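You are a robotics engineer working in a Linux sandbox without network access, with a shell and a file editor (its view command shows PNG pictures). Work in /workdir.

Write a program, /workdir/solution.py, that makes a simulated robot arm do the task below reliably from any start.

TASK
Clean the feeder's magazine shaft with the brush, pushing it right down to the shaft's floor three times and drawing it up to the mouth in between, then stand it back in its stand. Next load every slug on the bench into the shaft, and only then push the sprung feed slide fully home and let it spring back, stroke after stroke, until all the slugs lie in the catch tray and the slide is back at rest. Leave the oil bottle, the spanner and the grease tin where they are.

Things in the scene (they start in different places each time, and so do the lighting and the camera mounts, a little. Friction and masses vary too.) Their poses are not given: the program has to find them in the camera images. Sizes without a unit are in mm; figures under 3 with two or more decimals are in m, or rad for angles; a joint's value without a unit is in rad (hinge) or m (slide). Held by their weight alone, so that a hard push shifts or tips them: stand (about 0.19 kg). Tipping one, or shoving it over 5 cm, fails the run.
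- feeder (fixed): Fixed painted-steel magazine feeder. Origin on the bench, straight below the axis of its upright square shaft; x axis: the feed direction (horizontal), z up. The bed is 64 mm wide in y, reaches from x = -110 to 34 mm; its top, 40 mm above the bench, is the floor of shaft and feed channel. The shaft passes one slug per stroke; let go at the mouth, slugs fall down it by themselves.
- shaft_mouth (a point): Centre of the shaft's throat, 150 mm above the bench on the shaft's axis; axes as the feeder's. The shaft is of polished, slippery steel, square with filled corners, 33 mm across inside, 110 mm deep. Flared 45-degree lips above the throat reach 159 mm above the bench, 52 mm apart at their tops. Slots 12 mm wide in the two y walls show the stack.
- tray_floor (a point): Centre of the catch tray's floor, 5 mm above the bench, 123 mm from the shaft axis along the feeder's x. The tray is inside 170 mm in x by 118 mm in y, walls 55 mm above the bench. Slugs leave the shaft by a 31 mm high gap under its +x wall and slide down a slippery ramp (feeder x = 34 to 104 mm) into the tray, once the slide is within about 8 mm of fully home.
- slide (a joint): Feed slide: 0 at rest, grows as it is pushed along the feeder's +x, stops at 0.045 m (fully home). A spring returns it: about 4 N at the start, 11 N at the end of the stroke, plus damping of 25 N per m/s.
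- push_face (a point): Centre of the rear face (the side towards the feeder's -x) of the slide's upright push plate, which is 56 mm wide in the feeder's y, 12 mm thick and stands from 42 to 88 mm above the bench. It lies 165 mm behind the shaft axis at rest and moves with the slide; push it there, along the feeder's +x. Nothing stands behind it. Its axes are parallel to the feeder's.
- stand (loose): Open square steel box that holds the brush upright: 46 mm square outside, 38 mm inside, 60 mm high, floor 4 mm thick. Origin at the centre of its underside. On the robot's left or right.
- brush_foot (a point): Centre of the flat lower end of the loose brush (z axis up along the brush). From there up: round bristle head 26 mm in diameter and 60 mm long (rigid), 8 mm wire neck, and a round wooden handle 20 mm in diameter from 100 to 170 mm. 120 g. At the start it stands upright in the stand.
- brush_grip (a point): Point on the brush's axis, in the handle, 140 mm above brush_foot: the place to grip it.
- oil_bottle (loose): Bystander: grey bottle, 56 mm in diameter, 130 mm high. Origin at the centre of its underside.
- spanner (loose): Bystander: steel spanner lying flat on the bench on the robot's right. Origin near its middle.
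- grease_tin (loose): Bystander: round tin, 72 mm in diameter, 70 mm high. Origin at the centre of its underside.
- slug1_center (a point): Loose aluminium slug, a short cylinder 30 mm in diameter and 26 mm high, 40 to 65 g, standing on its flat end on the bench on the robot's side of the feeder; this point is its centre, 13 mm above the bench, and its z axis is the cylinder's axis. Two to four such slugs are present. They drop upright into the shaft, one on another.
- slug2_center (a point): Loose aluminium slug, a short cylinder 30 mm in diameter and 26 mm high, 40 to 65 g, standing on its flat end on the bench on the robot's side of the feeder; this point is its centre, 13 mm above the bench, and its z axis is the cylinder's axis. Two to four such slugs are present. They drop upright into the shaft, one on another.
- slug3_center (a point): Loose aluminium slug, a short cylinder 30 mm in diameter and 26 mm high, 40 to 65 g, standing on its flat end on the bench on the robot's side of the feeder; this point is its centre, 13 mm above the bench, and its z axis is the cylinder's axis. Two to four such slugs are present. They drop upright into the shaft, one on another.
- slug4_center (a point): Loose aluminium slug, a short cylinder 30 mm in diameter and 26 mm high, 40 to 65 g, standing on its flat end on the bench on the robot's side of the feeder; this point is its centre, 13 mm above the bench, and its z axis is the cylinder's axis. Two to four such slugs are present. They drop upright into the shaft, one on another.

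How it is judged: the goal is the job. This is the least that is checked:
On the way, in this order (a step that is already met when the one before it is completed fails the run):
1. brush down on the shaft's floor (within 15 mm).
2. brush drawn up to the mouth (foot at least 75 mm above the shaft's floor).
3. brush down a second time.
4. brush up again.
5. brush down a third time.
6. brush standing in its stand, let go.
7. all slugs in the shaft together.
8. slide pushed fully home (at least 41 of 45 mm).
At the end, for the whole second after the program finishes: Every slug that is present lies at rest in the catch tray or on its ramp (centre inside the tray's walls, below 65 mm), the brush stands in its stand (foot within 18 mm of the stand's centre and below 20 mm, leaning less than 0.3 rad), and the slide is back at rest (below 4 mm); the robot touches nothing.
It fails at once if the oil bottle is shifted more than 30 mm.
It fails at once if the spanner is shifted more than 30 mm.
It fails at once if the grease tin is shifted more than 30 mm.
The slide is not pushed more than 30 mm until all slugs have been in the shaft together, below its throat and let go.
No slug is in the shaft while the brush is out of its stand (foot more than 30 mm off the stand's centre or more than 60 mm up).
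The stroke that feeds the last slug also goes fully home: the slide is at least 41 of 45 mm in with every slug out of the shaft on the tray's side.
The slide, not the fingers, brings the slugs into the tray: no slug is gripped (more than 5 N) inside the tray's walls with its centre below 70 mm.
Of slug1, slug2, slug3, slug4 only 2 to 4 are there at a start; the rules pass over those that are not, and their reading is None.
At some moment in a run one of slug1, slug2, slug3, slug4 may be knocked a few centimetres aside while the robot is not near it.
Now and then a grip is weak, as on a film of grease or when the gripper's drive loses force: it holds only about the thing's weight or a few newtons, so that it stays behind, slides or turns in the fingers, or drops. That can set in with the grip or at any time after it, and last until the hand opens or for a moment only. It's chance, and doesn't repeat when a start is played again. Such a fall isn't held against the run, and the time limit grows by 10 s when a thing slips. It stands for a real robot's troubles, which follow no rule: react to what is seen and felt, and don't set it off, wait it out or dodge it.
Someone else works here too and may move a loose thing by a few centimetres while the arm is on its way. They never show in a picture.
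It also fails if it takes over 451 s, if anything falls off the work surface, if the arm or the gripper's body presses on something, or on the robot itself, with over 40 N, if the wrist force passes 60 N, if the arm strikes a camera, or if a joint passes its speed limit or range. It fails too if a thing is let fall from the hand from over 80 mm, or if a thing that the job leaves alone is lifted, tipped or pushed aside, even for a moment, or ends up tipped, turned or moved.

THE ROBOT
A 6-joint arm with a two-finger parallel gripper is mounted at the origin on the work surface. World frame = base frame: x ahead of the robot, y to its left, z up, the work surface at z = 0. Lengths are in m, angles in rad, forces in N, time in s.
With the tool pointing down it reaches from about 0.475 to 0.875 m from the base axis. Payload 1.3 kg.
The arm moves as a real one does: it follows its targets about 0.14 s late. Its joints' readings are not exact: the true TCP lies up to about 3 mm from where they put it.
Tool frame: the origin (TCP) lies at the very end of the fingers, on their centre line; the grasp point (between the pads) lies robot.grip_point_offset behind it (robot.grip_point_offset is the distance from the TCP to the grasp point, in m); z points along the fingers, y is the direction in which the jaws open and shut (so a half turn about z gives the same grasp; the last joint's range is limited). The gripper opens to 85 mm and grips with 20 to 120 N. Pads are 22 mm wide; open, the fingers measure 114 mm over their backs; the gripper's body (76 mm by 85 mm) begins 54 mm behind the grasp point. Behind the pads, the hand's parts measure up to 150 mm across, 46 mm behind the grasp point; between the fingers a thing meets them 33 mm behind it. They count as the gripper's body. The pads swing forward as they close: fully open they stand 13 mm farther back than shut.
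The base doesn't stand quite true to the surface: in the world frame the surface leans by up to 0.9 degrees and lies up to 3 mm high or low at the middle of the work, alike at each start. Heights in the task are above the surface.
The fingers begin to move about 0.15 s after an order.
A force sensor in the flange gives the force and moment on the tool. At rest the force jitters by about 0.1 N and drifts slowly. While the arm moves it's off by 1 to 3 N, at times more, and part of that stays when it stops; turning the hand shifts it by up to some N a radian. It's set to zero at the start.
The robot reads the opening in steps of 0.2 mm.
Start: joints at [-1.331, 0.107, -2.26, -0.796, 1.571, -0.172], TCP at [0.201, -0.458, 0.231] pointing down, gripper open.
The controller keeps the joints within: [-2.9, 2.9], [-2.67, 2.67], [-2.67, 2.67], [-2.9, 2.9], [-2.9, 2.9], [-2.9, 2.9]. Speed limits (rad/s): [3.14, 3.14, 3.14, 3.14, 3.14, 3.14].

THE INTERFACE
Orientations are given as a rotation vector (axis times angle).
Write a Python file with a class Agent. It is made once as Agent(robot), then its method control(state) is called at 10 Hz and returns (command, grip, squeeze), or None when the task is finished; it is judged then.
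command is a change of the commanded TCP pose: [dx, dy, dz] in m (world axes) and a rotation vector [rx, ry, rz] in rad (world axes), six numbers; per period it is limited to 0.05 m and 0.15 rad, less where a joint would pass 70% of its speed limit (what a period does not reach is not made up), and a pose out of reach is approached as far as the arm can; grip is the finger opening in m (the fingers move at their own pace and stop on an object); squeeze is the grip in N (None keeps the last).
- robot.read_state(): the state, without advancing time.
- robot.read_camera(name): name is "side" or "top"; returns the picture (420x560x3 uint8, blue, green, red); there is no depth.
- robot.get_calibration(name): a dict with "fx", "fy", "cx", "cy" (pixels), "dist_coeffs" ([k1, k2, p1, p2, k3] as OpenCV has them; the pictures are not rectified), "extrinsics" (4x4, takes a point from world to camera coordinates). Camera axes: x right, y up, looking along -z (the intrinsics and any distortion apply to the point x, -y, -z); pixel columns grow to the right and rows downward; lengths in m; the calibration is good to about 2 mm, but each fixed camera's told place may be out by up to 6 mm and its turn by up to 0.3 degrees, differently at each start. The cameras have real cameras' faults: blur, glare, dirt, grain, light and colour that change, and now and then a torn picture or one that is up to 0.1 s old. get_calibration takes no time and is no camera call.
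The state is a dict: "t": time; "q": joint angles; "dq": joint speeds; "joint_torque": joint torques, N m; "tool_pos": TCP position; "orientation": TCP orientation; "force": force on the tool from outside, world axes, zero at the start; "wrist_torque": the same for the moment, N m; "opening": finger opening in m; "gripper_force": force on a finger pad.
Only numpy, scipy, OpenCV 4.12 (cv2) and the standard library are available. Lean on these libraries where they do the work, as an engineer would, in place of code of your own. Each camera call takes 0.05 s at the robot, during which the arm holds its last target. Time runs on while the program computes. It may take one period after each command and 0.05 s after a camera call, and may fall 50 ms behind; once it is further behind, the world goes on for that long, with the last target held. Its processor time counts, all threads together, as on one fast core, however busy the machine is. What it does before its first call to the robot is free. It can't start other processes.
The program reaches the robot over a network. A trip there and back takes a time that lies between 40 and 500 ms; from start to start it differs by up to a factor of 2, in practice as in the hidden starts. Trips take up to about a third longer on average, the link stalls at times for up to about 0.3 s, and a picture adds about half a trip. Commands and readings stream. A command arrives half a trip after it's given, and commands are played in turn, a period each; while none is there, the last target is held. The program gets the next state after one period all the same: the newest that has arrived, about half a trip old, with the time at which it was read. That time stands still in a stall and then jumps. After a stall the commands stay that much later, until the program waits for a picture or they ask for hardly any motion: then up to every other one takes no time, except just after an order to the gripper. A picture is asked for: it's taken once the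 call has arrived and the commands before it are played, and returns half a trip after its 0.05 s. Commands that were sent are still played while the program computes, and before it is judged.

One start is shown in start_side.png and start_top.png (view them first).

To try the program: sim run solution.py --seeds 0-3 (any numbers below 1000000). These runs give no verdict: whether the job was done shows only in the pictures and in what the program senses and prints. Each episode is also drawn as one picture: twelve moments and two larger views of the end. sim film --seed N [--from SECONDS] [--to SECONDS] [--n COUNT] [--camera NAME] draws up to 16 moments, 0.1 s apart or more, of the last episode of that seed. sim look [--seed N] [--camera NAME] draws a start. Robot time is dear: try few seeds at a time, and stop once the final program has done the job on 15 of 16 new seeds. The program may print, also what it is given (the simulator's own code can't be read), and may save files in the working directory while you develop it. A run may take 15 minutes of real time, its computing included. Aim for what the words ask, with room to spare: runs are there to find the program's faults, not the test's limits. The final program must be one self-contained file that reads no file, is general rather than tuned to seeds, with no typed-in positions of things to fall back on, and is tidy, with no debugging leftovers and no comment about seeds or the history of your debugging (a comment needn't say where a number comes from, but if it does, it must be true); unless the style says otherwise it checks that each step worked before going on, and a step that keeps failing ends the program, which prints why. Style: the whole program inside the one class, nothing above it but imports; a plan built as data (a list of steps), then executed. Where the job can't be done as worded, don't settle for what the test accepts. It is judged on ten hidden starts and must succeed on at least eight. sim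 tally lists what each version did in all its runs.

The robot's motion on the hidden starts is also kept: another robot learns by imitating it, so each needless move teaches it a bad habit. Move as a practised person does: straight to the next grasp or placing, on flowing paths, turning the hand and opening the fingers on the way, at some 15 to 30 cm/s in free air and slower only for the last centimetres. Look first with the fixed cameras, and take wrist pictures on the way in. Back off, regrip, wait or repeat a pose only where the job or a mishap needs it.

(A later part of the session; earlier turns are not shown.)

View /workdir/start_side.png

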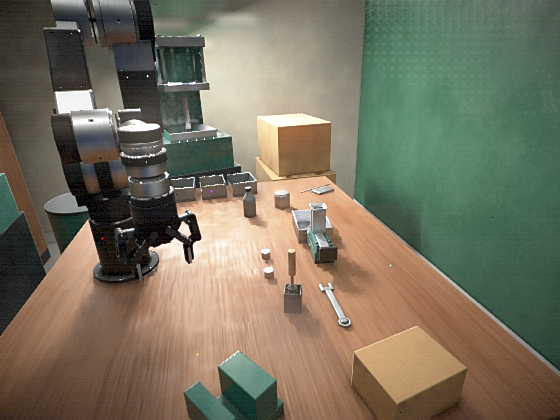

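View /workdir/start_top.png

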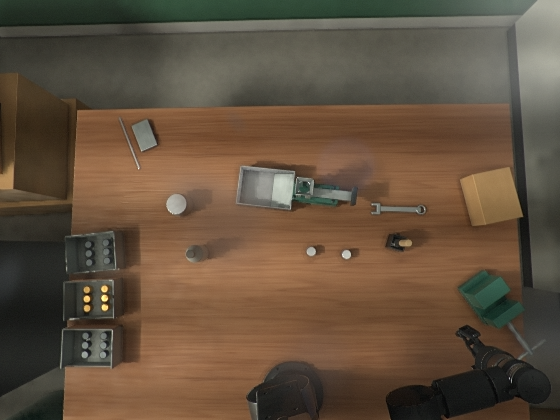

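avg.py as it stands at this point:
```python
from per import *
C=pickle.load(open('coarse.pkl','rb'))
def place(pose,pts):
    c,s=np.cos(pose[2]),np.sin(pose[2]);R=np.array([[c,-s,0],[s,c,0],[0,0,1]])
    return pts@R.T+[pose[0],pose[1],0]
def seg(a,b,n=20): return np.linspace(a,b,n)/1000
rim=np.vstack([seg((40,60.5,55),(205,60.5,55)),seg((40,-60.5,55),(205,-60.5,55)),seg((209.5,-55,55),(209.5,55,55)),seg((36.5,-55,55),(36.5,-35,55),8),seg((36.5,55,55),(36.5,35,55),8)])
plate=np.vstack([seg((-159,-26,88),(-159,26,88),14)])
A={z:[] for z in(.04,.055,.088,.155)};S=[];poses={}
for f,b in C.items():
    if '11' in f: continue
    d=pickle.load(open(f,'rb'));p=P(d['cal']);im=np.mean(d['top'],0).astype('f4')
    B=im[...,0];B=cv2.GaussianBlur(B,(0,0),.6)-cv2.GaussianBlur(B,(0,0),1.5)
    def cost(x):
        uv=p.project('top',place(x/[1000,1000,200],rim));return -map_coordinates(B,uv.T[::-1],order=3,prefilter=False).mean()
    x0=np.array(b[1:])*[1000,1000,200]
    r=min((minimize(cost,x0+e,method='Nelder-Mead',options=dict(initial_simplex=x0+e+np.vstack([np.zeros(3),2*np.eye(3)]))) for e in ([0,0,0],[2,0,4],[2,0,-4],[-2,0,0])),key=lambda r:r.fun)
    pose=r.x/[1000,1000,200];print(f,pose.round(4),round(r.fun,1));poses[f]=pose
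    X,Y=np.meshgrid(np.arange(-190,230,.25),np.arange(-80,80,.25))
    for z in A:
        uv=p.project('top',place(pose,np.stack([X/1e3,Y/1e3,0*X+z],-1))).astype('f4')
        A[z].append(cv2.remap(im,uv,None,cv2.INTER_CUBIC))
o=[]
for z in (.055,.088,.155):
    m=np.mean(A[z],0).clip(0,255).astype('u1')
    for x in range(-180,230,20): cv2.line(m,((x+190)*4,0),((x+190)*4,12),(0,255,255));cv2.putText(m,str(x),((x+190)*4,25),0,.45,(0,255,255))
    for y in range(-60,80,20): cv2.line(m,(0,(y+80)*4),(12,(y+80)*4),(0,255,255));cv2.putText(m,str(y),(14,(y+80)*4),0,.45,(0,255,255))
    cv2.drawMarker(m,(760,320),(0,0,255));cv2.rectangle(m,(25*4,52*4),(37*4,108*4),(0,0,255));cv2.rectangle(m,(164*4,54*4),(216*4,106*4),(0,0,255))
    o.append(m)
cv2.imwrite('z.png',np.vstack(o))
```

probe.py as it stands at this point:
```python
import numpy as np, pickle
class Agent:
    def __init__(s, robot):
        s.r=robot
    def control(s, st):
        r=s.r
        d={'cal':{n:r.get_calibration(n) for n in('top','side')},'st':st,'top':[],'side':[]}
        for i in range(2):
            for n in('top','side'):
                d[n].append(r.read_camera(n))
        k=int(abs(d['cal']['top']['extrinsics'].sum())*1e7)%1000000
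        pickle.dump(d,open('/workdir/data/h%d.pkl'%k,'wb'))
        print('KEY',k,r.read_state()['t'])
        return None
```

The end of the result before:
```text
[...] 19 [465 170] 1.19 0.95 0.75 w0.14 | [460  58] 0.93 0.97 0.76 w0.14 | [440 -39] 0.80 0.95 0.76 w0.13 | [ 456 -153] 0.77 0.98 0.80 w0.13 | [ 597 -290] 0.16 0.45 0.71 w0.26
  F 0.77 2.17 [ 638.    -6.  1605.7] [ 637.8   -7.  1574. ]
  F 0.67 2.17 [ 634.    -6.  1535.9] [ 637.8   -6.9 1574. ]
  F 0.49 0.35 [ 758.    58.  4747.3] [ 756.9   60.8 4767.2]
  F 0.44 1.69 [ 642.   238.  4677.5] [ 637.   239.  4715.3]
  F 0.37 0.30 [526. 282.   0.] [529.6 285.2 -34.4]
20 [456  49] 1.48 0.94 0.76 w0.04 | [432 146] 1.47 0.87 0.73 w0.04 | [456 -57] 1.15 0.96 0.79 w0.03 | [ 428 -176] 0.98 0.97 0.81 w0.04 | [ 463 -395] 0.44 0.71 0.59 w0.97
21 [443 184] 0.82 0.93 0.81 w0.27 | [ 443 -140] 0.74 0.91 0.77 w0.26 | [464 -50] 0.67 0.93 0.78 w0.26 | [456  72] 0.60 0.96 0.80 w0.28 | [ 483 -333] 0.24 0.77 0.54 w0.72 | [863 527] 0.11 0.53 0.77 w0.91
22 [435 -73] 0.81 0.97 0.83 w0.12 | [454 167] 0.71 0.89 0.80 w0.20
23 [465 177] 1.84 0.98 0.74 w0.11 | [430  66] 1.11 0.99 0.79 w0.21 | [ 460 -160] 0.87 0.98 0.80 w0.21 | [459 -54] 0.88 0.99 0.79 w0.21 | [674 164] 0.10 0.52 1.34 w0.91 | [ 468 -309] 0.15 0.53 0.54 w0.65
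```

```bash
cd /workdir; cat > solution.py <<'E'
import cv2
import numpy as np
from scipy.ndimage import map_coordinates, maximum_filter
from scipy.optimize import least_squares, minimize
from scipy.spatial.transform import Rotation


class Agent:
    """Brushes out the feeder's shaft, loads the slugs and feeds them into the catch tray.

    Everything is worked out in the bench frame: the world frame, levelled to the bench.
    A step of the plan is a generator that yields one command per period. It raises Mishap
    when a check fails, and is then started again from whatever state things are in.
    """

    class Mishap(Exception):
        """A step did not work; the message says why."""

    PERIOD = 0.1
    TRIES = 4

    # The work cell, as measured by touch and with the top camera.
    BENCH_HEIGHT = 0.011
    BENCH_LEAN = (-0.0055, 0.0140, 0.0)
    CAP_HEIGHT, CAP_RADIUS = 0.268, 0.031     # the round cap on top of the wrist, from the TCP

    # The part of the bench that is searched.
    CORNER, EXTENT = np.array([0.25, -0.55]), np.array([0.768, 1.1])

    # The things.
    SHAFT_FLOOR, THROAT, LIPS = 0.040, 0.150, 0.159
    PUSH_FACE, TRAVEL = -0.165, 0.045
    STAND_FLOOR, STAND_RIM = 0.004, 0.060
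    BRUSH_LENGTH = 0.170
    SLUG_RADIUS, SLUG_HEIGHT = 0.015, 0.026

    # The way they are handled.
    BRUSH_HOLD, SLUG_HOLD = 0.128, 0.010      # TCP above the underside of the thing held
    PUSH_HEIGHT, HALF_PAD = 0.066, 0.011
    FAST, NEAR, ACCELERATION = 0.28, 0.07, 0.7
    SQUEEZE = 20.0

    def __init__(self, robot):
        self.robot = robot
        self.lean = Rotation.from_rotvec(self.BENCH_LEAN)
        self.origin = np.array([0.0, 0.0, self.BENCH_HEIGHT])
        self.cameras = {name: self.told_camera(robot.get_calibration(name)) for name in ("top", "side")}
        self.errors = {name: np.zeros(6) for name in self.cameras}
        self.cap_sightings = []
        self.grip = 0.085
        self.commands = None
        self.brush_hold = None
        self.floor = None
        self.home = None
        self.loaded = 0

    # ------------------------------------------------------------------ the plan

    def control(self, state):
        self.sense(state)
        if self.commands is None:
            self.target, self.target_turn = self.position, self.turn
            self.commands = self.execute([
                ("survey the bench", self.survey),
                ("take the brush", self.take_brush),
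                ("put the brush into the shaft", self.enter_shaft),
                *[("scrub the shaft", self.scrub)] * 3,
                ("stand the brush in its stand", self.stow_brush),
                ("plan the loading", self.plan_loading),
            ])
        command = next(self.commands, None)
        return None if command is None else (command, self.grip, self.SQUEEZE)

    def execute(self, plan):
        """Runs the steps in turn. A step may return further steps, which then come next."""
        while plan:
            name, step = plan.pop(0)
            for _ in range(self.TRIES):
                try:
                    self.tag = name
                    plan[:0] = (yield from step()) or []
                    break
                except self.Mishap as mishap:
                    print(f"{self.time:.1f} s, {name}: {mishap}")
            else:
                print(f"Giving up: could not {name} in {self.TRIES} tries.")
                return
        print(f"Done after {self.time:.1f} s: {self.loaded} slugs fed into the tray.")

    def survey(self):
        yield from self.pause(1)
        top, side = self.look("top"), self.look("side")
        self.find_feeder(top, side)
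        self.find_stand(top)
        self.slugs = self.find_slugs(top)

    def take_brush(self):
        stand = self.stand
        self.grip = 0.07
        inward = -stand / np.linalg.norm(stand)
        watch = stand + 0.11 * inward
        start = self.target[:2]
        middle = (start + watch) / 2
        middle *= 0.47 / np.linalg.norm(middle)
        stops = [((*middle, 0.24), self.FAST, 0.2)] if stand[1] > 0 else []
        watch = stand + [-0.09, -0.03]
        yield from self.move(stops + [((*watch, 0.215), self.FAST, 0)], self.pointing_down())
        top = yield from self.look_at_rest()
        self.find_stand(top)
        z = self.STAND_FLOOR + self.BRUSH_HOLD
        yield from self.move([((*self.handle, 0.205), self.FAST, 0.025), ((*self.handle, z), 0.12, 0)])
        self.grip = 0.0
        yield from self.pause(3)
        yield from self.look_at_rest()
        yield from self.await_grip(0.020)
        self.brush_hold = self.BRUSH_HOLD

    def enter_shaft(self):
        h = self.brush_hold
        yield from self.move([((*self.target[:2], h + 0.14), self.FAST, 0.06),
                              (self.on_feeder(0, 0, h + 0.21) * [1, .6, 1] + self.target * [0, .4, 0], self.FAST, 0.1),
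                              (self.on_feeder(0, 0, h + 0.175), self.FAST, 0)])
        yield from self.look_at_rest()
        self.look("side")
        f0 = self.force
        yield from self.move([(self.on_feeder(0, 0, h + 0.158), 0.05, 0), (self.on_feeder(0, 0, h + 0.143), 0.012, 0)],
                             stop=lambda: self.force[2] - f0[2] > 5)

    def scrub(self):
        h = self.brush_hold
        if self.floor is None:
            yield from self.move([(self.on_feeder(0, 0, h + 0.046), 0.15, 0)])
            yield from self.pause(5)
            f0 = self.force
            yield from self.move([(self.on_feeder(0, 0, h + 0.030), 0.005, 0)], stop=lambda: self.force[2] - f0[2] > 4)
            self.floor = self.position[2]
            print("floor", self.floor - h, self.force - f0)
            self.probe_here = True
            yield from self.dev_probe()
        else:
            yield from self.move([(self.on_feeder(0, 0, self.floor + 0.105), 0.2, 0)])
            yield from self.move([(self.on_feeder(0, 0, self.floor + 0.008), 0.2, 0), (self.on_feeder(0, 0, self.floor), 0.04, 0)])
            yield from self.pause(1)

    def dev_probe(self):
        yield from ()

    def stow_brush(self):
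        h = self.brush_hold
        watch = self.stand + [0.03, -0.15 * np.sign(self.stand[1])]
        yield from self.move([(self.on_feeder(0, 0, h + 0.21), 0.22, 0.035), ((*watch, h + 0.17), self.FAST, 0)])
        top = yield from self.look_at_rest()
        self.refit_stand(top)
        yield from self.move([((*self.stand, h + 0.11), self.FAST, 0.03), ((*self.stand, h + 0.066), 0.15, 0),
                              ((*self.stand, h + 0.05), 0.03, 0), ((*self.stand, h + 0.012), 0.1, 0), ((*self.stand, h + 0.0055), 0.03, 0)])
        self.grip = 0.056
        yield from self.pause(2)
        top = yield from self.look_at_rest()
        self.slugs = self.find_slugs(top)
        self.brush_hold = None

    def plan_loading(self):
        yield from ()
        return [("load a slug", self.load_slug)] * len(self.slugs) + [("feed a slug", self.feed)] * len(self.slugs) + [("finish", self.finish)]

    def load_slug(self):
        slug = min(self.slugs, key=lambda s: np.linalg.norm(s - self.target[:2]))
        self.grip = 0.056
        far = np.linalg.norm(self.target[:2] - self.feeder[:2]) > 0.1
        stops = [((*self.target[:2], 0.21), 0.2, 0.025), ((*(self.target[:2] * .4 + slug * .6), 0.2), self.FAST, 0.06)] if far else [((*(self.target[:2] * .7 + slug * .3), 0.2), self.FAST, 0.06)]
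        yield from self.move(stops + [((*slug, 0.06), self.FAST, 0)])
        self.look("side")
        yield from self.move([((*slug, self.SLUG_HOLD), 0.1, 0)])
        self.grip = 0.0
        yield from self.pause(2)
        yield from self.look_at_rest()
        yield from self.await_grip(0.030)
        self.slugs = [s for s in self.slugs if s is not slug]
        h = self.SLUG_HOLD
        mouth = self.feeder[:2]
        yield from self.move([((*slug, 0.09), self.FAST, 0.05), ((*(mouth * .65 + slug * .35), 0.215), self.FAST, 0.06),
                              ((*mouth, 0.205), self.FAST, 0.015), ((*mouth, h + 0.165), 0.1, 0), ((*mouth, h + 0.154), 0.04, 0)])
        yield from self.pause(1)
        self.grip = 0.056
        yield from self.pause(1)
        top = yield from self.look_at_rest()
        self.look("side")
        for seen in self.find_slugs(top):
            if self.slugs:
                k = np.argmin([np.linalg.norm(seen - s) for s in self.slugs])
                self.slugs[k] = seen
        self.loaded += 1

    def feed(self):
        rest = self.PUSH_FACE - self.HALF_PAD
        z = self.PUSH_HEIGHT
        if self.home is None:
            yield from self.move([(self.on_feeder(-0.03, 0, 0.20), self.FAST, 0.03)])
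            self.grip = 0.0
            yield from self.move([(self.on_feeder(rest - 0.02, 0, 0.17), self.FAST, 0.06), (self.on_feeder(rest - 0.015, 0, z), 0.15, 0)])
            yield from self.look_at_rest()
            f0 = self.force
            along = self.on_feeder(1, 0, 0) - self.on_feeder(0, 0, 0)
            yield from self.move([(self.on_feeder(rest + 0.040, 0, z), 0.06, 0), (self.on_feeder(rest + 0.056, 0, z), 0.005, 0)],
                                 stop=lambda: (f0 - self.force) @ along > 15)
            self.home = (self.position - self.on_feeder(0, 0, 0)) @ along
            print("home", self.home - rest, (self.target - self.on_feeder(0, 0, 0)) @ along - rest)
        else:
            yield from self.move([(self.on_feeder(self.home - 0.004, 0, z), 0.08, 0), (self.on_feeder(self.home + 0.003, 0, z), 0.03, 0)])
            yield from self.pause(2)
        yield from self.move([(self.on_feeder(self.home - self.TRAVEL - 0.004, 0, z), 0.09, 0)])
        yield from self.look_at_rest()

    def finish(self):
        yield from self.move([(self.on_feeder(-0.2, 0, 0.09), 0.15, 0.02), (self.on_feeder(-0.24, 0, 0.16), self.FAST, 0)])
        yield from self.look_at_rest()
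        self.look("side")

    def await_grip(self, width):
        for _ in range(15):
            if self.pad_force > 5 or self.opening < width - 0.006:
                break
            yield from self.pause(1)
        if abs(self.opening - width) > 0.006:
            self.grip = 0.07
            raise self.Mishap(f"the fingers closed to {self.opening * 1000:.0f} mm")

    # ------------------------------------------------------------------ motion

    def sense(self, state):
        level = self.lean.inv()
        self.time = state["t"]
        self.position = level.apply(state["tool_pos"] - self.origin)
        self.turn = level * Rotation.from_rotvec(state["orientation"])
        self.force = level.apply(state["force"])
        self.opening, self.pad_force = state["opening"], state["gripper_force"]
        self.still = np.abs(state["dq"]).max() < 0.02

    def pointing_down(self):
        """The hand upright, its jaws across the feed direction, by the shorter turn."""
        heading = self.target_turn.apply([1, 0, 0])
        yaw = self.feeder[2]
        if heading[:2] @ [np.cos(yaw), np.sin(yaw)] < 0:
            yaw += np.pi
        return Rotation.from_euler("xz", [np.pi, yaw])

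    def command(self, target, turn):
        change = np.r_[self.lean.apply(target - self.target), self.lean.apply((turn * self.target_turn.inv()).as_rotvec())]
        self.target, self.target_turn = target, turn
        return change

    def pause(self, periods):
        for _ in range(periods):
            yield np.zeros(6)

    def move(self, stops, turn=None, stop=None):
        """Flows through stops (point, speed up to it, rounding of its corner), turning on the way.

        Ends early, and returns True, as soon as stop() is true.
        """
        corners = np.array([self.target] + [point for point, _, _ in stops], float)
        legs = np.diff(corners, axis=0)
        lengths = np.linalg.norm(legs, axis=1) + 1e-9
        points, limits = [corners[0]], [0.0]
        for k, (_, speed, rounding) in enumerate(stops):
            last = k == len(stops) - 1
            cut = 0 if last else min(rounding, 0.6 * lengths[k], 0.4 * lengths[k + 1] if k + 2 < len(stops) else 0.9 * lengths[k + 1])
            entry = corners[k + 1] - legs[k] * cut / lengths[k]
            piece = np.linspace(points[-1], entry, int(np.linalg.norm(entry - points[-1]) / 0.0005) + 3)[1:]
            if cut > 0:
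                leave = corners[k + 1] + legs[k + 1] * cut / lengths[k + 1]
                u = np.linspace(0, 1, int(cut / 0.0005) + 3)[1:, None]
                piece = np.vstack([piece, (1 - u) ** 2 * entry + 2 * u * (1 - u) * corners[k + 1] + u ** 2 * leave])
            points += list(piece)
            limits += [speed] * len(piece)
        points, speeds = np.array(points), np.array(limits)
        steps = np.diff(points, axis=0)
        gaps = np.linalg.norm(steps, axis=1) + 1e-9
        bend = np.linalg.norm(np.diff(steps / gaps[:, None], axis=0), axis=1) / np.maximum(gaps[1:], 0.0005)
        speeds[1:-1] = np.minimum(speeds[1:-1], np.sqrt(1.5 * self.ACCELERATION / (bend + 1e-6)))
        speeds[-1] = 0
        along = np.r_[0, np.cumsum(gaps)]
        ramp = 2 * self.ACCELERATION * along
        squared = np.minimum(np.minimum.accumulate(speeds ** 2 - ramp) + ramp,
                             np.minimum.accumulate((speeds ** 2 + ramp)[::-1])[::-1] - ramp)
        speeds = np.sqrt(np.maximum(squared, 1e-10))
        times = np.r_[0, np.cumsum(2 * gaps / (speeds[1:] + speeds[:-1]))]
        first_turn = self.target_turn
        twist = np.zeros(3) if turn is None else (turn * first_turn.inv()).as_rotvec()
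        count = int(np.ceil(max(times[-1], 1.3 * np.linalg.norm(twist)) / self.PERIOD))
        for share in np.arange(1, count + 1) / count:
            if stop is not None and stop():
                return True
            point = np.array([np.interp(share * times[-1], times, points[:, axis]) for axis in range(3)])
            yield self.command(point, Rotation.from_rotvec(twist * share ** 2 * (3 - 2 * share)) * first_turn)
        return False

    # ------------------------------------------------------------------ cameras

    def told_camera(self, calibration):
        pose = np.diag([1.0, -1.0, -1.0]) @ np.asarray(calibration["extrinsics"])[:3]
        matrix = np.array([[calibration["fx"], 0, calibration["cx"]], [0, calibration["fy"], calibration["cy"]], [0, 0, 1]])
        return (pose[:, :3] @ self.lean.as_matrix(), pose[:, :3] @ self.origin + pose[:, 3],
                matrix, np.asarray(calibration["dist_coeffs"], float))

    def camera(self, name, error=None):
        error = self.errors[name] if error is None else error
        turn, shift, matrix, distortion = self.cameras[name]
        fix = cv2.Rodrigues(error[3:])[0]
        return fix @ turn, fix @ shift + error[:3], matrix, distortion

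    def project(self, name, points, error=None):
        turn, shift, matrix, distortion = self.camera(name, error)
        points = np.asarray(points, float)
        pixels = cv2.projectPoints(points.reshape(-1, 3), cv2.Rodrigues(turn)[0], shift, matrix, distortion)[0]
        return pixels.reshape(points.shape[:-1] + (2,))

    def unproject(self, name, pixel, height):
        turn, shift, matrix, distortion = self.camera(name)
        ray = turn.T @ np.append(cv2.undistortPoints(np.reshape(pixel, (1, 1, 2)), matrix, distortion), 1)
        eye = -turn.T @ shift
        return (eye + ray * (height - eye[2]) / ray[2])[:2]

    def look(self, name):
        """Takes a picture and returns the layers that things are searched in."""
        picture = self.robot.read_camera(name)
        self.sense(self.robot.read_state())
        return self.layers(picture)

    @staticmethod
    def layers(picture):
        blue, green, red = cv2.split(cv2.GaussianBlur(picture.astype(np.float32), (0, 0), 0.6))
        return {"blue": blue, "shine": -np.log(265 - blue), "light": np.log(red + green + 40),
                "warmth": (red - blue) / (red + blue + 20)}

    def look_at_rest(self):
        """A top picture with the arm at rest, which also ties the camera to the arm."""
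        yield from self.pause(3)
        view = self.look("top")
        if self.still:
            if np.linalg.norm(self.position - self.target) < 0.012:
                self.target, self.target_turn = self.position, self.turn
            self.sight_cap(view)
        return view

    def sight_cap(self, view):
        cap = self.position + self.turn.apply([0, 0, -self.CAP_HEIGHT])
        pixels, normals = self.outline("top", self.circle(cap, self.CAP_RADIUS, cap[2]), 72)
        centre = self.project("top", cap)
        down, back = (self.project("top", cap * scale) - centre for scale in ([1, 1, 0.8], [0.9, 0.9, 1]))
        free = (normals @ down < 1.0) & (normals @ back < 0.35 * np.linalg.norm(back))
        shift, rise = self.match(view["light"], pixels[free], normals[free], 6)
        self.cap_rise = rise
        if rise < 0.15:
            return
        self.cap_sightings.append((cap, centre + shift))
        caps, seen = map(np.array, zip(*self.cap_sightings))
        spread = np.repeat([0.003, 0.002], 3)
        marks = self.project("top", self.place(self.feeder, [(0.12, 0, 0.055), (0.0, 0, 0.055)]))
        self.errors["top"] = spread * least_squares(
            lambda x: np.r_[x, (self.project("top", caps, x * spread) - seen).ravel() / 0.4], np.zeros(6), loss="soft_l1").x
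        ahead, axis = (self.unproject("top", mark, 0.055) for mark in marks)
        self.feeder = np.array([*axis, np.arctan2(*(ahead - axis)[::-1])])

    # ------------------------------------------------------------------ geometry and matching

    @staticmethod
    def place(pose, points):
        c, s = np.cos(pose[2]), np.sin(pose[2])
        return np.asarray(points, float) @ np.array([[c, s, 0], [-s, c, 0], [0, 0, 1]]) + [pose[0], pose[1], 0]

    def on_feeder(self, x, y, z):
        return self.place(self.feeder, (x, y, z))

    def box(self, pose, low, high):
        return self.place(pose, np.array(np.meshgrid(*zip(low, high))).reshape(3, -1).T)

    @staticmethod
    def circle(centre, radius, height, count=24):
        angle = np.arange(count) * 2 * np.pi / count
        return np.c_[centre[0] + radius * np.cos(angle), centre[1] + radius * np.sin(angle), np.full(count, height)]

    def outline(self, name, points, count=48):
        """Pixels along the outline of a convex body, and their outward normals."""
        hull = cv2.convexHull(self.project(name, points).astype(np.float32))[:, 0].astype(float)
        edges = np.roll(hull, -1, 0) - hull
        lengths = np.linalg.norm(edges, axis=1)
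        ends = np.cumsum(lengths)
        along = (np.arange(count) + 0.5) * ends[-1] / count
        k = np.searchsorted(ends, along)
        tangents = edges[k] / lengths[k, None]
        return hull[k] + tangents * (along - ends[k] + lengths[k])[:, None], tangents[:, ::-1] * [1, -1]

    @staticmethod
    def sample(layer, pixels):
        return map_coordinates(layer, [pixels[..., 1], pixels[..., 0]], order=1, mode="nearest")

    def match(self, layer, pixels, normals, reach):
        """The shift of an outline at which the layer rises most steeply outwards, and that rise."""
        shift = np.zeros(2)
        for span, step in ((reach, 1.0), (0.75, 0.25), (0.16, 0.08)):
            axis = np.arange(-span, span + step / 2, step)
            shifts = shift + np.dstack(np.meshgrid(axis, axis)).reshape(-1, 2)
            at = pixels + shifts[:, None]
            rise = self.sample(layer, at + normals) - self.sample(layer, at - normals)
            score = (np.sign(rise) * np.sqrt(np.abs(rise))).mean(1)
            shift = shifts[score.argmax()]
        return shift, score.max() * abs(score.max())

    def plan_view(self, layer, height, step, name="top"):
        """The layer as seen from straight above at a height; rows run along x, columns along y."""
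        block = 8
        x, y = np.meshgrid(*[start + step * (np.arange(0, extent / step, block) + (block - 1) / 2)
                             for start, extent in zip(self.CORNER, self.EXTENT)], indexing="ij")
        pixels = self.project(name, np.dstack([x, y, np.full_like(x, height)])).astype(np.float32)
        return cv2.remap(layer, cv2.resize(pixels, None, fx=block, fy=block), None, cv2.INTER_LINEAR,
                         borderMode=cv2.BORDER_REPLICATE)

    @staticmethod
    def spots(layer, inner, outer):
        """How much a disc stands out from the ring around it, at each pixel."""
        half = int(outer) + 1
        radius = np.hypot(*np.mgrid[-half:half + 1, -half:half + 1])
        disc, ring = radius < inner, (radius > inner + 1.3) & (radius < outer)
        return cv2.filter2D(layer, -1, disc / disc.sum() - ring / ring.sum())

    def peaks(self, score, step, apart, count):
        cells = np.argwhere(score == maximum_filter(score, int(2 * apart / step) | 1))
        return self.CORNER + step * cells[np.argsort(-score[tuple(cells.T)])[:count]]

    def fit_disc(self, layer, near, radius, height, reach):
        shift, rise = self.match(-layer, *self.outline("top", self.circle(near, radius, height), 32), reach)
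        return rise, self.unproject("top", self.project("top", (*near, height)) + shift, height)

    # ------------------------------------------------------------------ finding things

    def find_feeder(self, top, side):
        """Searches for the feeder's outline from above and its dark push plate from the side."""
        step, half = 0.004, 58
        slope = 0
        for layer, noise in ((top["warmth"], 0.002), (-top["shine"], 0.01)):
            rise = np.dstack(np.gradient(cv2.GaussianBlur(self.plan_view(layer, 0.06, step), (0, 0), 0.7)))
            rise -= cv2.GaussianBlur(rise, (0, 0), 3)
            power = (rise ** 2).sum(2)
            slope = slope + rise / np.sqrt(power + cv2.GaussianBlur(power, (0, 0), 5) + noise ** 2)[..., None]
        dark = self.plan_view(np.clip(-self.spots(side["light"], 8, 16), 0, 0.4), 0.06, step, "side")
        flank = np.array([(211, 62, 0), (35, 62, 0), (35, 32, 0), (-110, 32, 0), (-110, 16, 0), (-153, 16, 0),
                          (-153, 28, 0), (-165, 28, 0)]) / 1000
        shape = np.vstack([flank, flank[::-1] * [1, -1, 1]])
        candidates = []
        for yaw in np.radians(np.arange(0, 360, 4)):
            mask = np.zeros((2 * half + 1, 2 * half + 1), np.uint8)
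            cv2.fillPoly(mask, [np.int32(16 * (self.place((0, 0, yaw), shape)[:, 1::-1] / step + half))], 255, cv2.LINE_AA, 4)
            edges = -np.dstack(np.gradient(cv2.GaussianBlur(mask.astype(np.float32), (0, 0), 0.8)))
            score = cv2.matchTemplate(slope, edges, cv2.TM_CCORR) / np.linalg.norm(edges, axis=2).sum()
            row, column = np.int32(self.place((0, 0, yaw), (self.PUSH_FACE, 0, 0))[:2] / step + half)
            score += 0.5 * dark[row:row + score.shape[0], column:column + score.shape[1]]
            _, best, _, cell = cv2.minMaxLoc(score)
            candidates.append((best, np.append(self.CORNER + step * (np.array(cell[::-1]) + half), yaw)))
        candidates.sort(key=lambda candidate: -candidate[0])
        self.feeder_fit, self.feeder = max((self.fit_feeder(top, pose) for _, pose in candidates[:3]), key=lambda fit: fit[0])
        if self.feeder_fit < 0.65:
            raise self.Mishap("the feeder is not to be seen")

    def fit_feeder(self, view, pose):
        """Refines a pose on the tray's bright rim, the slide's bright bar and its dark plate."""
        def line(a, b, count):
            return np.linspace(a, b, count) / 1000

        def detail(layer, noise):
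            fine = layer - cv2.GaussianBlur(layer, (0, 0), 1.6)
            return fine / np.sqrt(cv2.GaussianBlur(fine ** 2, (0, 0), 5) + noise ** 2)

        def mirrored(*lines):
            return np.vstack([np.vstack(lines) * [1, sign, 1] for sign in (1, -1)])

        rim = mirrored(line((40, 60.5, 55), (205, 60.5, 55), 30), line((209.5, 2, 55), (209.5, 55, 55), 12),
                       line((36.5, 35, 55), (36.5, 55, 55), 6))
        bar_in, bar_out = (mirrored(line((-145, y, 64), (-40, y, 64), 14)) for y in (12, 18))
        plate_in, plate_out = (mirrored(line((-165 - d, 3, 88), (-165 - d, 24, 88), 5), line((-163, 28 + d, 84), (-155, 28 + d, 84), 4))
                               for d in (-3, 3))
        blue, light = detail(view["blue"], 1), detail(view["light"], 0.004)
        parts = [(rim, blue, 1), (bar_in, blue, 0.5), (bar_out, blue, -0.5), (plate_in, light, -0.5), (plate_out, light, 0.5)]
        unit = np.array([0.001, 0.001, 0.005])

        def misfit(change):
            return -sum(weight * self.sample(layer, self.project("top", self.place(pose + change * unit, points))).sum()
                        for points, layer, weight in parts) / len(rim)

        start = min(np.array(np.meshgrid([-3, 0, 3], [-3, 0, 3], [-6, -3, 0, 3, 6])).reshape(3, -1).T, key=misfit)
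        fit = minimize(misfit, start, method="Nelder-Mead",
                       options={"initial_simplex": start + 1.5 * np.eye(4, 3), "xatol": 0.05, "fatol": 0.001})
        return -fit.fun, pose + fit.x * unit

    def fit_stand(self, view, near, reach):
        fits = []
        for yaw in np.radians(np.arange(0, 90, 7.5)):
            body = self.box((*near, yaw), (-0.023, -0.023, 0), (0.023, 0.023, self.STAND_RIM))
            fits.append(self.match(view["light"], *self.outline("top", body), reach))
        shift, rise = max(fits, key=lambda fit: fit[1])
        return rise, self.unproject("top", self.project("top", (*near, 0.03)) + shift, 0.03)

    def find_stand(self, view):
        """Finds the dark stand with the brush's pale handle above it."""
        step, tip = 0.003, self.STAND_FLOOR + self.BRUSH_LENGTH
        dark = -self.spots(self.plan_view(view["light"], 0.03, step), 8.7, 14)
        pale = cv2.dilate(self.spots(self.plan_view(view["light"], tip, step), 3, 6.7), np.ones((3, 3)))
        fits = []
        for near in self.peaks(np.minimum(dark, 2 * pale), step, 0.03, 5):
            if abs(near[1]) < 0.5 and self.feeder_distance(near) > 0.02:
                stand_rise, stand = self.fit_stand(view, near, 3)
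                handle_rise, handle = self.fit_disc(view["light"], stand, 0.010, tip, 3)
                fits.append((stand_rise * handle_rise, stand, handle))
        score, self.stand, self.handle = max(fits, key=lambda fit: fit[0])
        print("stand", round(score, 3), self.stand.round(4), self.handle.round(4))

    def refit_stand(self, view):
        rise, stand = self.fit_stand(view, self.stand, 16)
        print("restand", rise, stand.round(4))
        self.stand = stand

    def feeder_distance(self, point):
        """How far a point of the bench lies outside the feeder."""
        x, y, _ = self.place((0, 0, -self.feeder[2]), (*(point - self.feeder[:2]), 0))
        return min(np.hypot(max(low - x, x - high, 0), max(abs(y) - half, 0))
                   for low, high, half in ((-0.165, 0.035, 0.032), (0.035, 0.211, 0.062)))

    def find_slugs(self, view):
        """Finds crisp grey discs that are brighter than the bench all round."""
        step, slugs = 0.003, []
        for near in self.peaks(self.spots(self.plan_view(view["shine"], self.SLUG_HEIGHT, step), 4.3, 8.3), step, 0.012, 40):
            rise, centre = self.fit_disc(view["shine"], near, self.SLUG_RADIUS, self.SLUG_HEIGHT, 1)
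            rings = self.project("top", [self.circle(centre, radius, self.SLUG_HEIGHT) for radius in (0.002, 0.008, 0.023)])
            shine, warmth = self.sample(view["shine"], rings), np.median(self.sample(view["warmth"], rings), axis=1)
            lead = shine[:2].min(0) - shine[2]
            level = np.median(lead)
            if (level > 0.2 and np.percentile(lead, 12) > 0.72 * level and rise > 0.58 * level
                    and warmth[1] < 0.45 * warmth[2] and self.feeder_distance(centre) > 0.01):
                slugs.append(centre)
        return slugs
E
cat > mkdev.py <<'E'
import sys
src=open('solution.py').read().replace('class Agent:','class Base:')
extra=open(sys.argv[1]).read() if len(sys.argv)>1 else ''
open('dev.py','w').write(src+'''
import pickle, traceback
class Tap:
    def __init__(s,r,a): s.r=r;s.a=a;s.pics=[];s.grip_point_offset=r.grip_point_offset
    def get_calibration(s,n): return s.r.get_calibration(n)
    def read_state(s): return s.r.read_state()
    def read_camera(s,n):
        im=s.r.read_camera(n);a=s.a
        s.pics.append(dict(name=n,im=im,st=s.r.read_state(),tag=getattr(a,'tag',''),errors={k:v.copy() for k,v in a.errors.items()},feeder=getattr(a,'feeder',None),slugs=list(getattr(a,'slugs',[])),stand=getattr(a,'stand',None)));return im
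class Logged(Base):
    def __init__(s,r):
        s.log=[];s.tag='';super().__init__(Tap(r,s))
        s.key=int(abs(r.get_calibration('top')['extrinsics'].sum())*1e7)%1000000
    def control(s,st):
        try: c=super().control(st)
        except Exception: print(traceback.format_exc());c=None
        s.log.append(dict(t=s.time,pos=s.position,cmd=s.target,f=s.force,tq=st['wrist_torque'],o=s.opening,pf=s.pad_force,grip=s.grip,tag=s.tag,q=st['q'],turn=s.turn.as_rotvec()))
        if c is None or len(s.log)%150==0:
            pickle.dump(dict(log=s.log,pics=s.robot.pics,cal={n:s.robot.get_calibration(n) for n in('top','side')},caps=s.cap_sightings),open('/workdir/runs/h%d.pkl'%s.key,'wb'))
        if len(s.log)==1: print('KEY',s.key)
        return c
    def execute(s,plan):
        def wrap(n,f):
            def g():
                s.tag=n;r=yield from f()
                return r and [wrap(*x[:2])+tuple(x[2:]) for x in r]
            return n,g
        return super().execute([wrap(*x) for x in plan])
class Agent(Logged):
    pass
'''+extra)
E
cat > go.sh <<'E'
#!/bin/bash
# usage: go.sh seeds [extra.py]
mkdir -p runs; python3 mkdev.py $2; sim run dev.py --seeds $1 > out.txt; cat out.txt >> all_out.txt
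python3 - <<'P'
import re,os
t=open('out.txt').read()
for s,k in re.findall(r'seed (\d+): .*?KEY (\d+)',t,re.S):
    if os.path.exists(f'runs/h{k}.pkl'): os.replace(f'runs/h{k}.pkl',f'runs/r{s}.pkl')
P
grep -v -e KEY -e printed: out.txt | sed 's/(forces smoothed.*limit)//'
E
chmod +x go.sh
cat > x_probe.py <<'E'
class Agent(Logged):
    def dev_probe(s):
        h=s.brush_hold
        yield from s.move([(s.on_feeder(0,0,h+.135),.15,0)])
        c=s.target.copy();r=[]
        for d in np.array([(1,0,0),(-1,0,0),(0,1,0),(0,-1,0)]):
            yield from s.pause(6);f0=s.force
            yield from s.move([(c+d*.009,.003,0)],stop=lambda:(f0-s.force)@d>1.0)
            r.append((s.position-c)@d)
            yield from s.move([(c,.03,0)])
        print('probe',np.round(r,4),'off',round((r[0]-r[1])*500,1),round((r[2]-r[3])*500,1),'err',s.errors['top'].round(4))
        yield from s.move([(s.on_feeder(0,0,s.floor+.002),.15,0)])
E
./go.sh 0,5 x_probe.py
```

```text
seed 0: stopped at 7.63 s: the force at the wrist passed 60 N (7.63 s, 0.54 s of it while the program computed)
  peaks : {'wrist_N': 60.06, 'joint_speed': 0.28}
    stand 0.117 [0.4779 0.3553] [0.4761 0.3591]
    stand 0.04 [0.4421 0.3783] [0.4409 0.3709]
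seed 5: stopped at 57.95 s: the force at the wrist passed 60 N (57.95 s, 0.64 s of it while the program computed)
  peaks : {'wrist_N': 60.14, 'joint_speed': 0.4}
    stand 0.092 [ 0.4438 -0.3352] [ 0.4438 -0.3328]
    stand 0.067 [ 0.4433 -0.3334] [ 0.4445 -0.331 ]
    floor 0.04020744388359268 [-1.97873271  0.15950311  5.21400667]
    probe [0.0077 0.0009 0.0018 0.001 ] off 3.4 0.4 err [ 0.0037 -0.0006 -0.0034 -0.0003  0.0007  0.0031]
    restand 0.18372971 [ 0.3998 -0.285 ]
    home 0.0030881220474815174 0.04007884836086481
seed 0 drawn, picture: /workdir/pics/film_29_0.png
seed 5 drawn, picture: /workdir/pics/film_29_5.png
2 run
```

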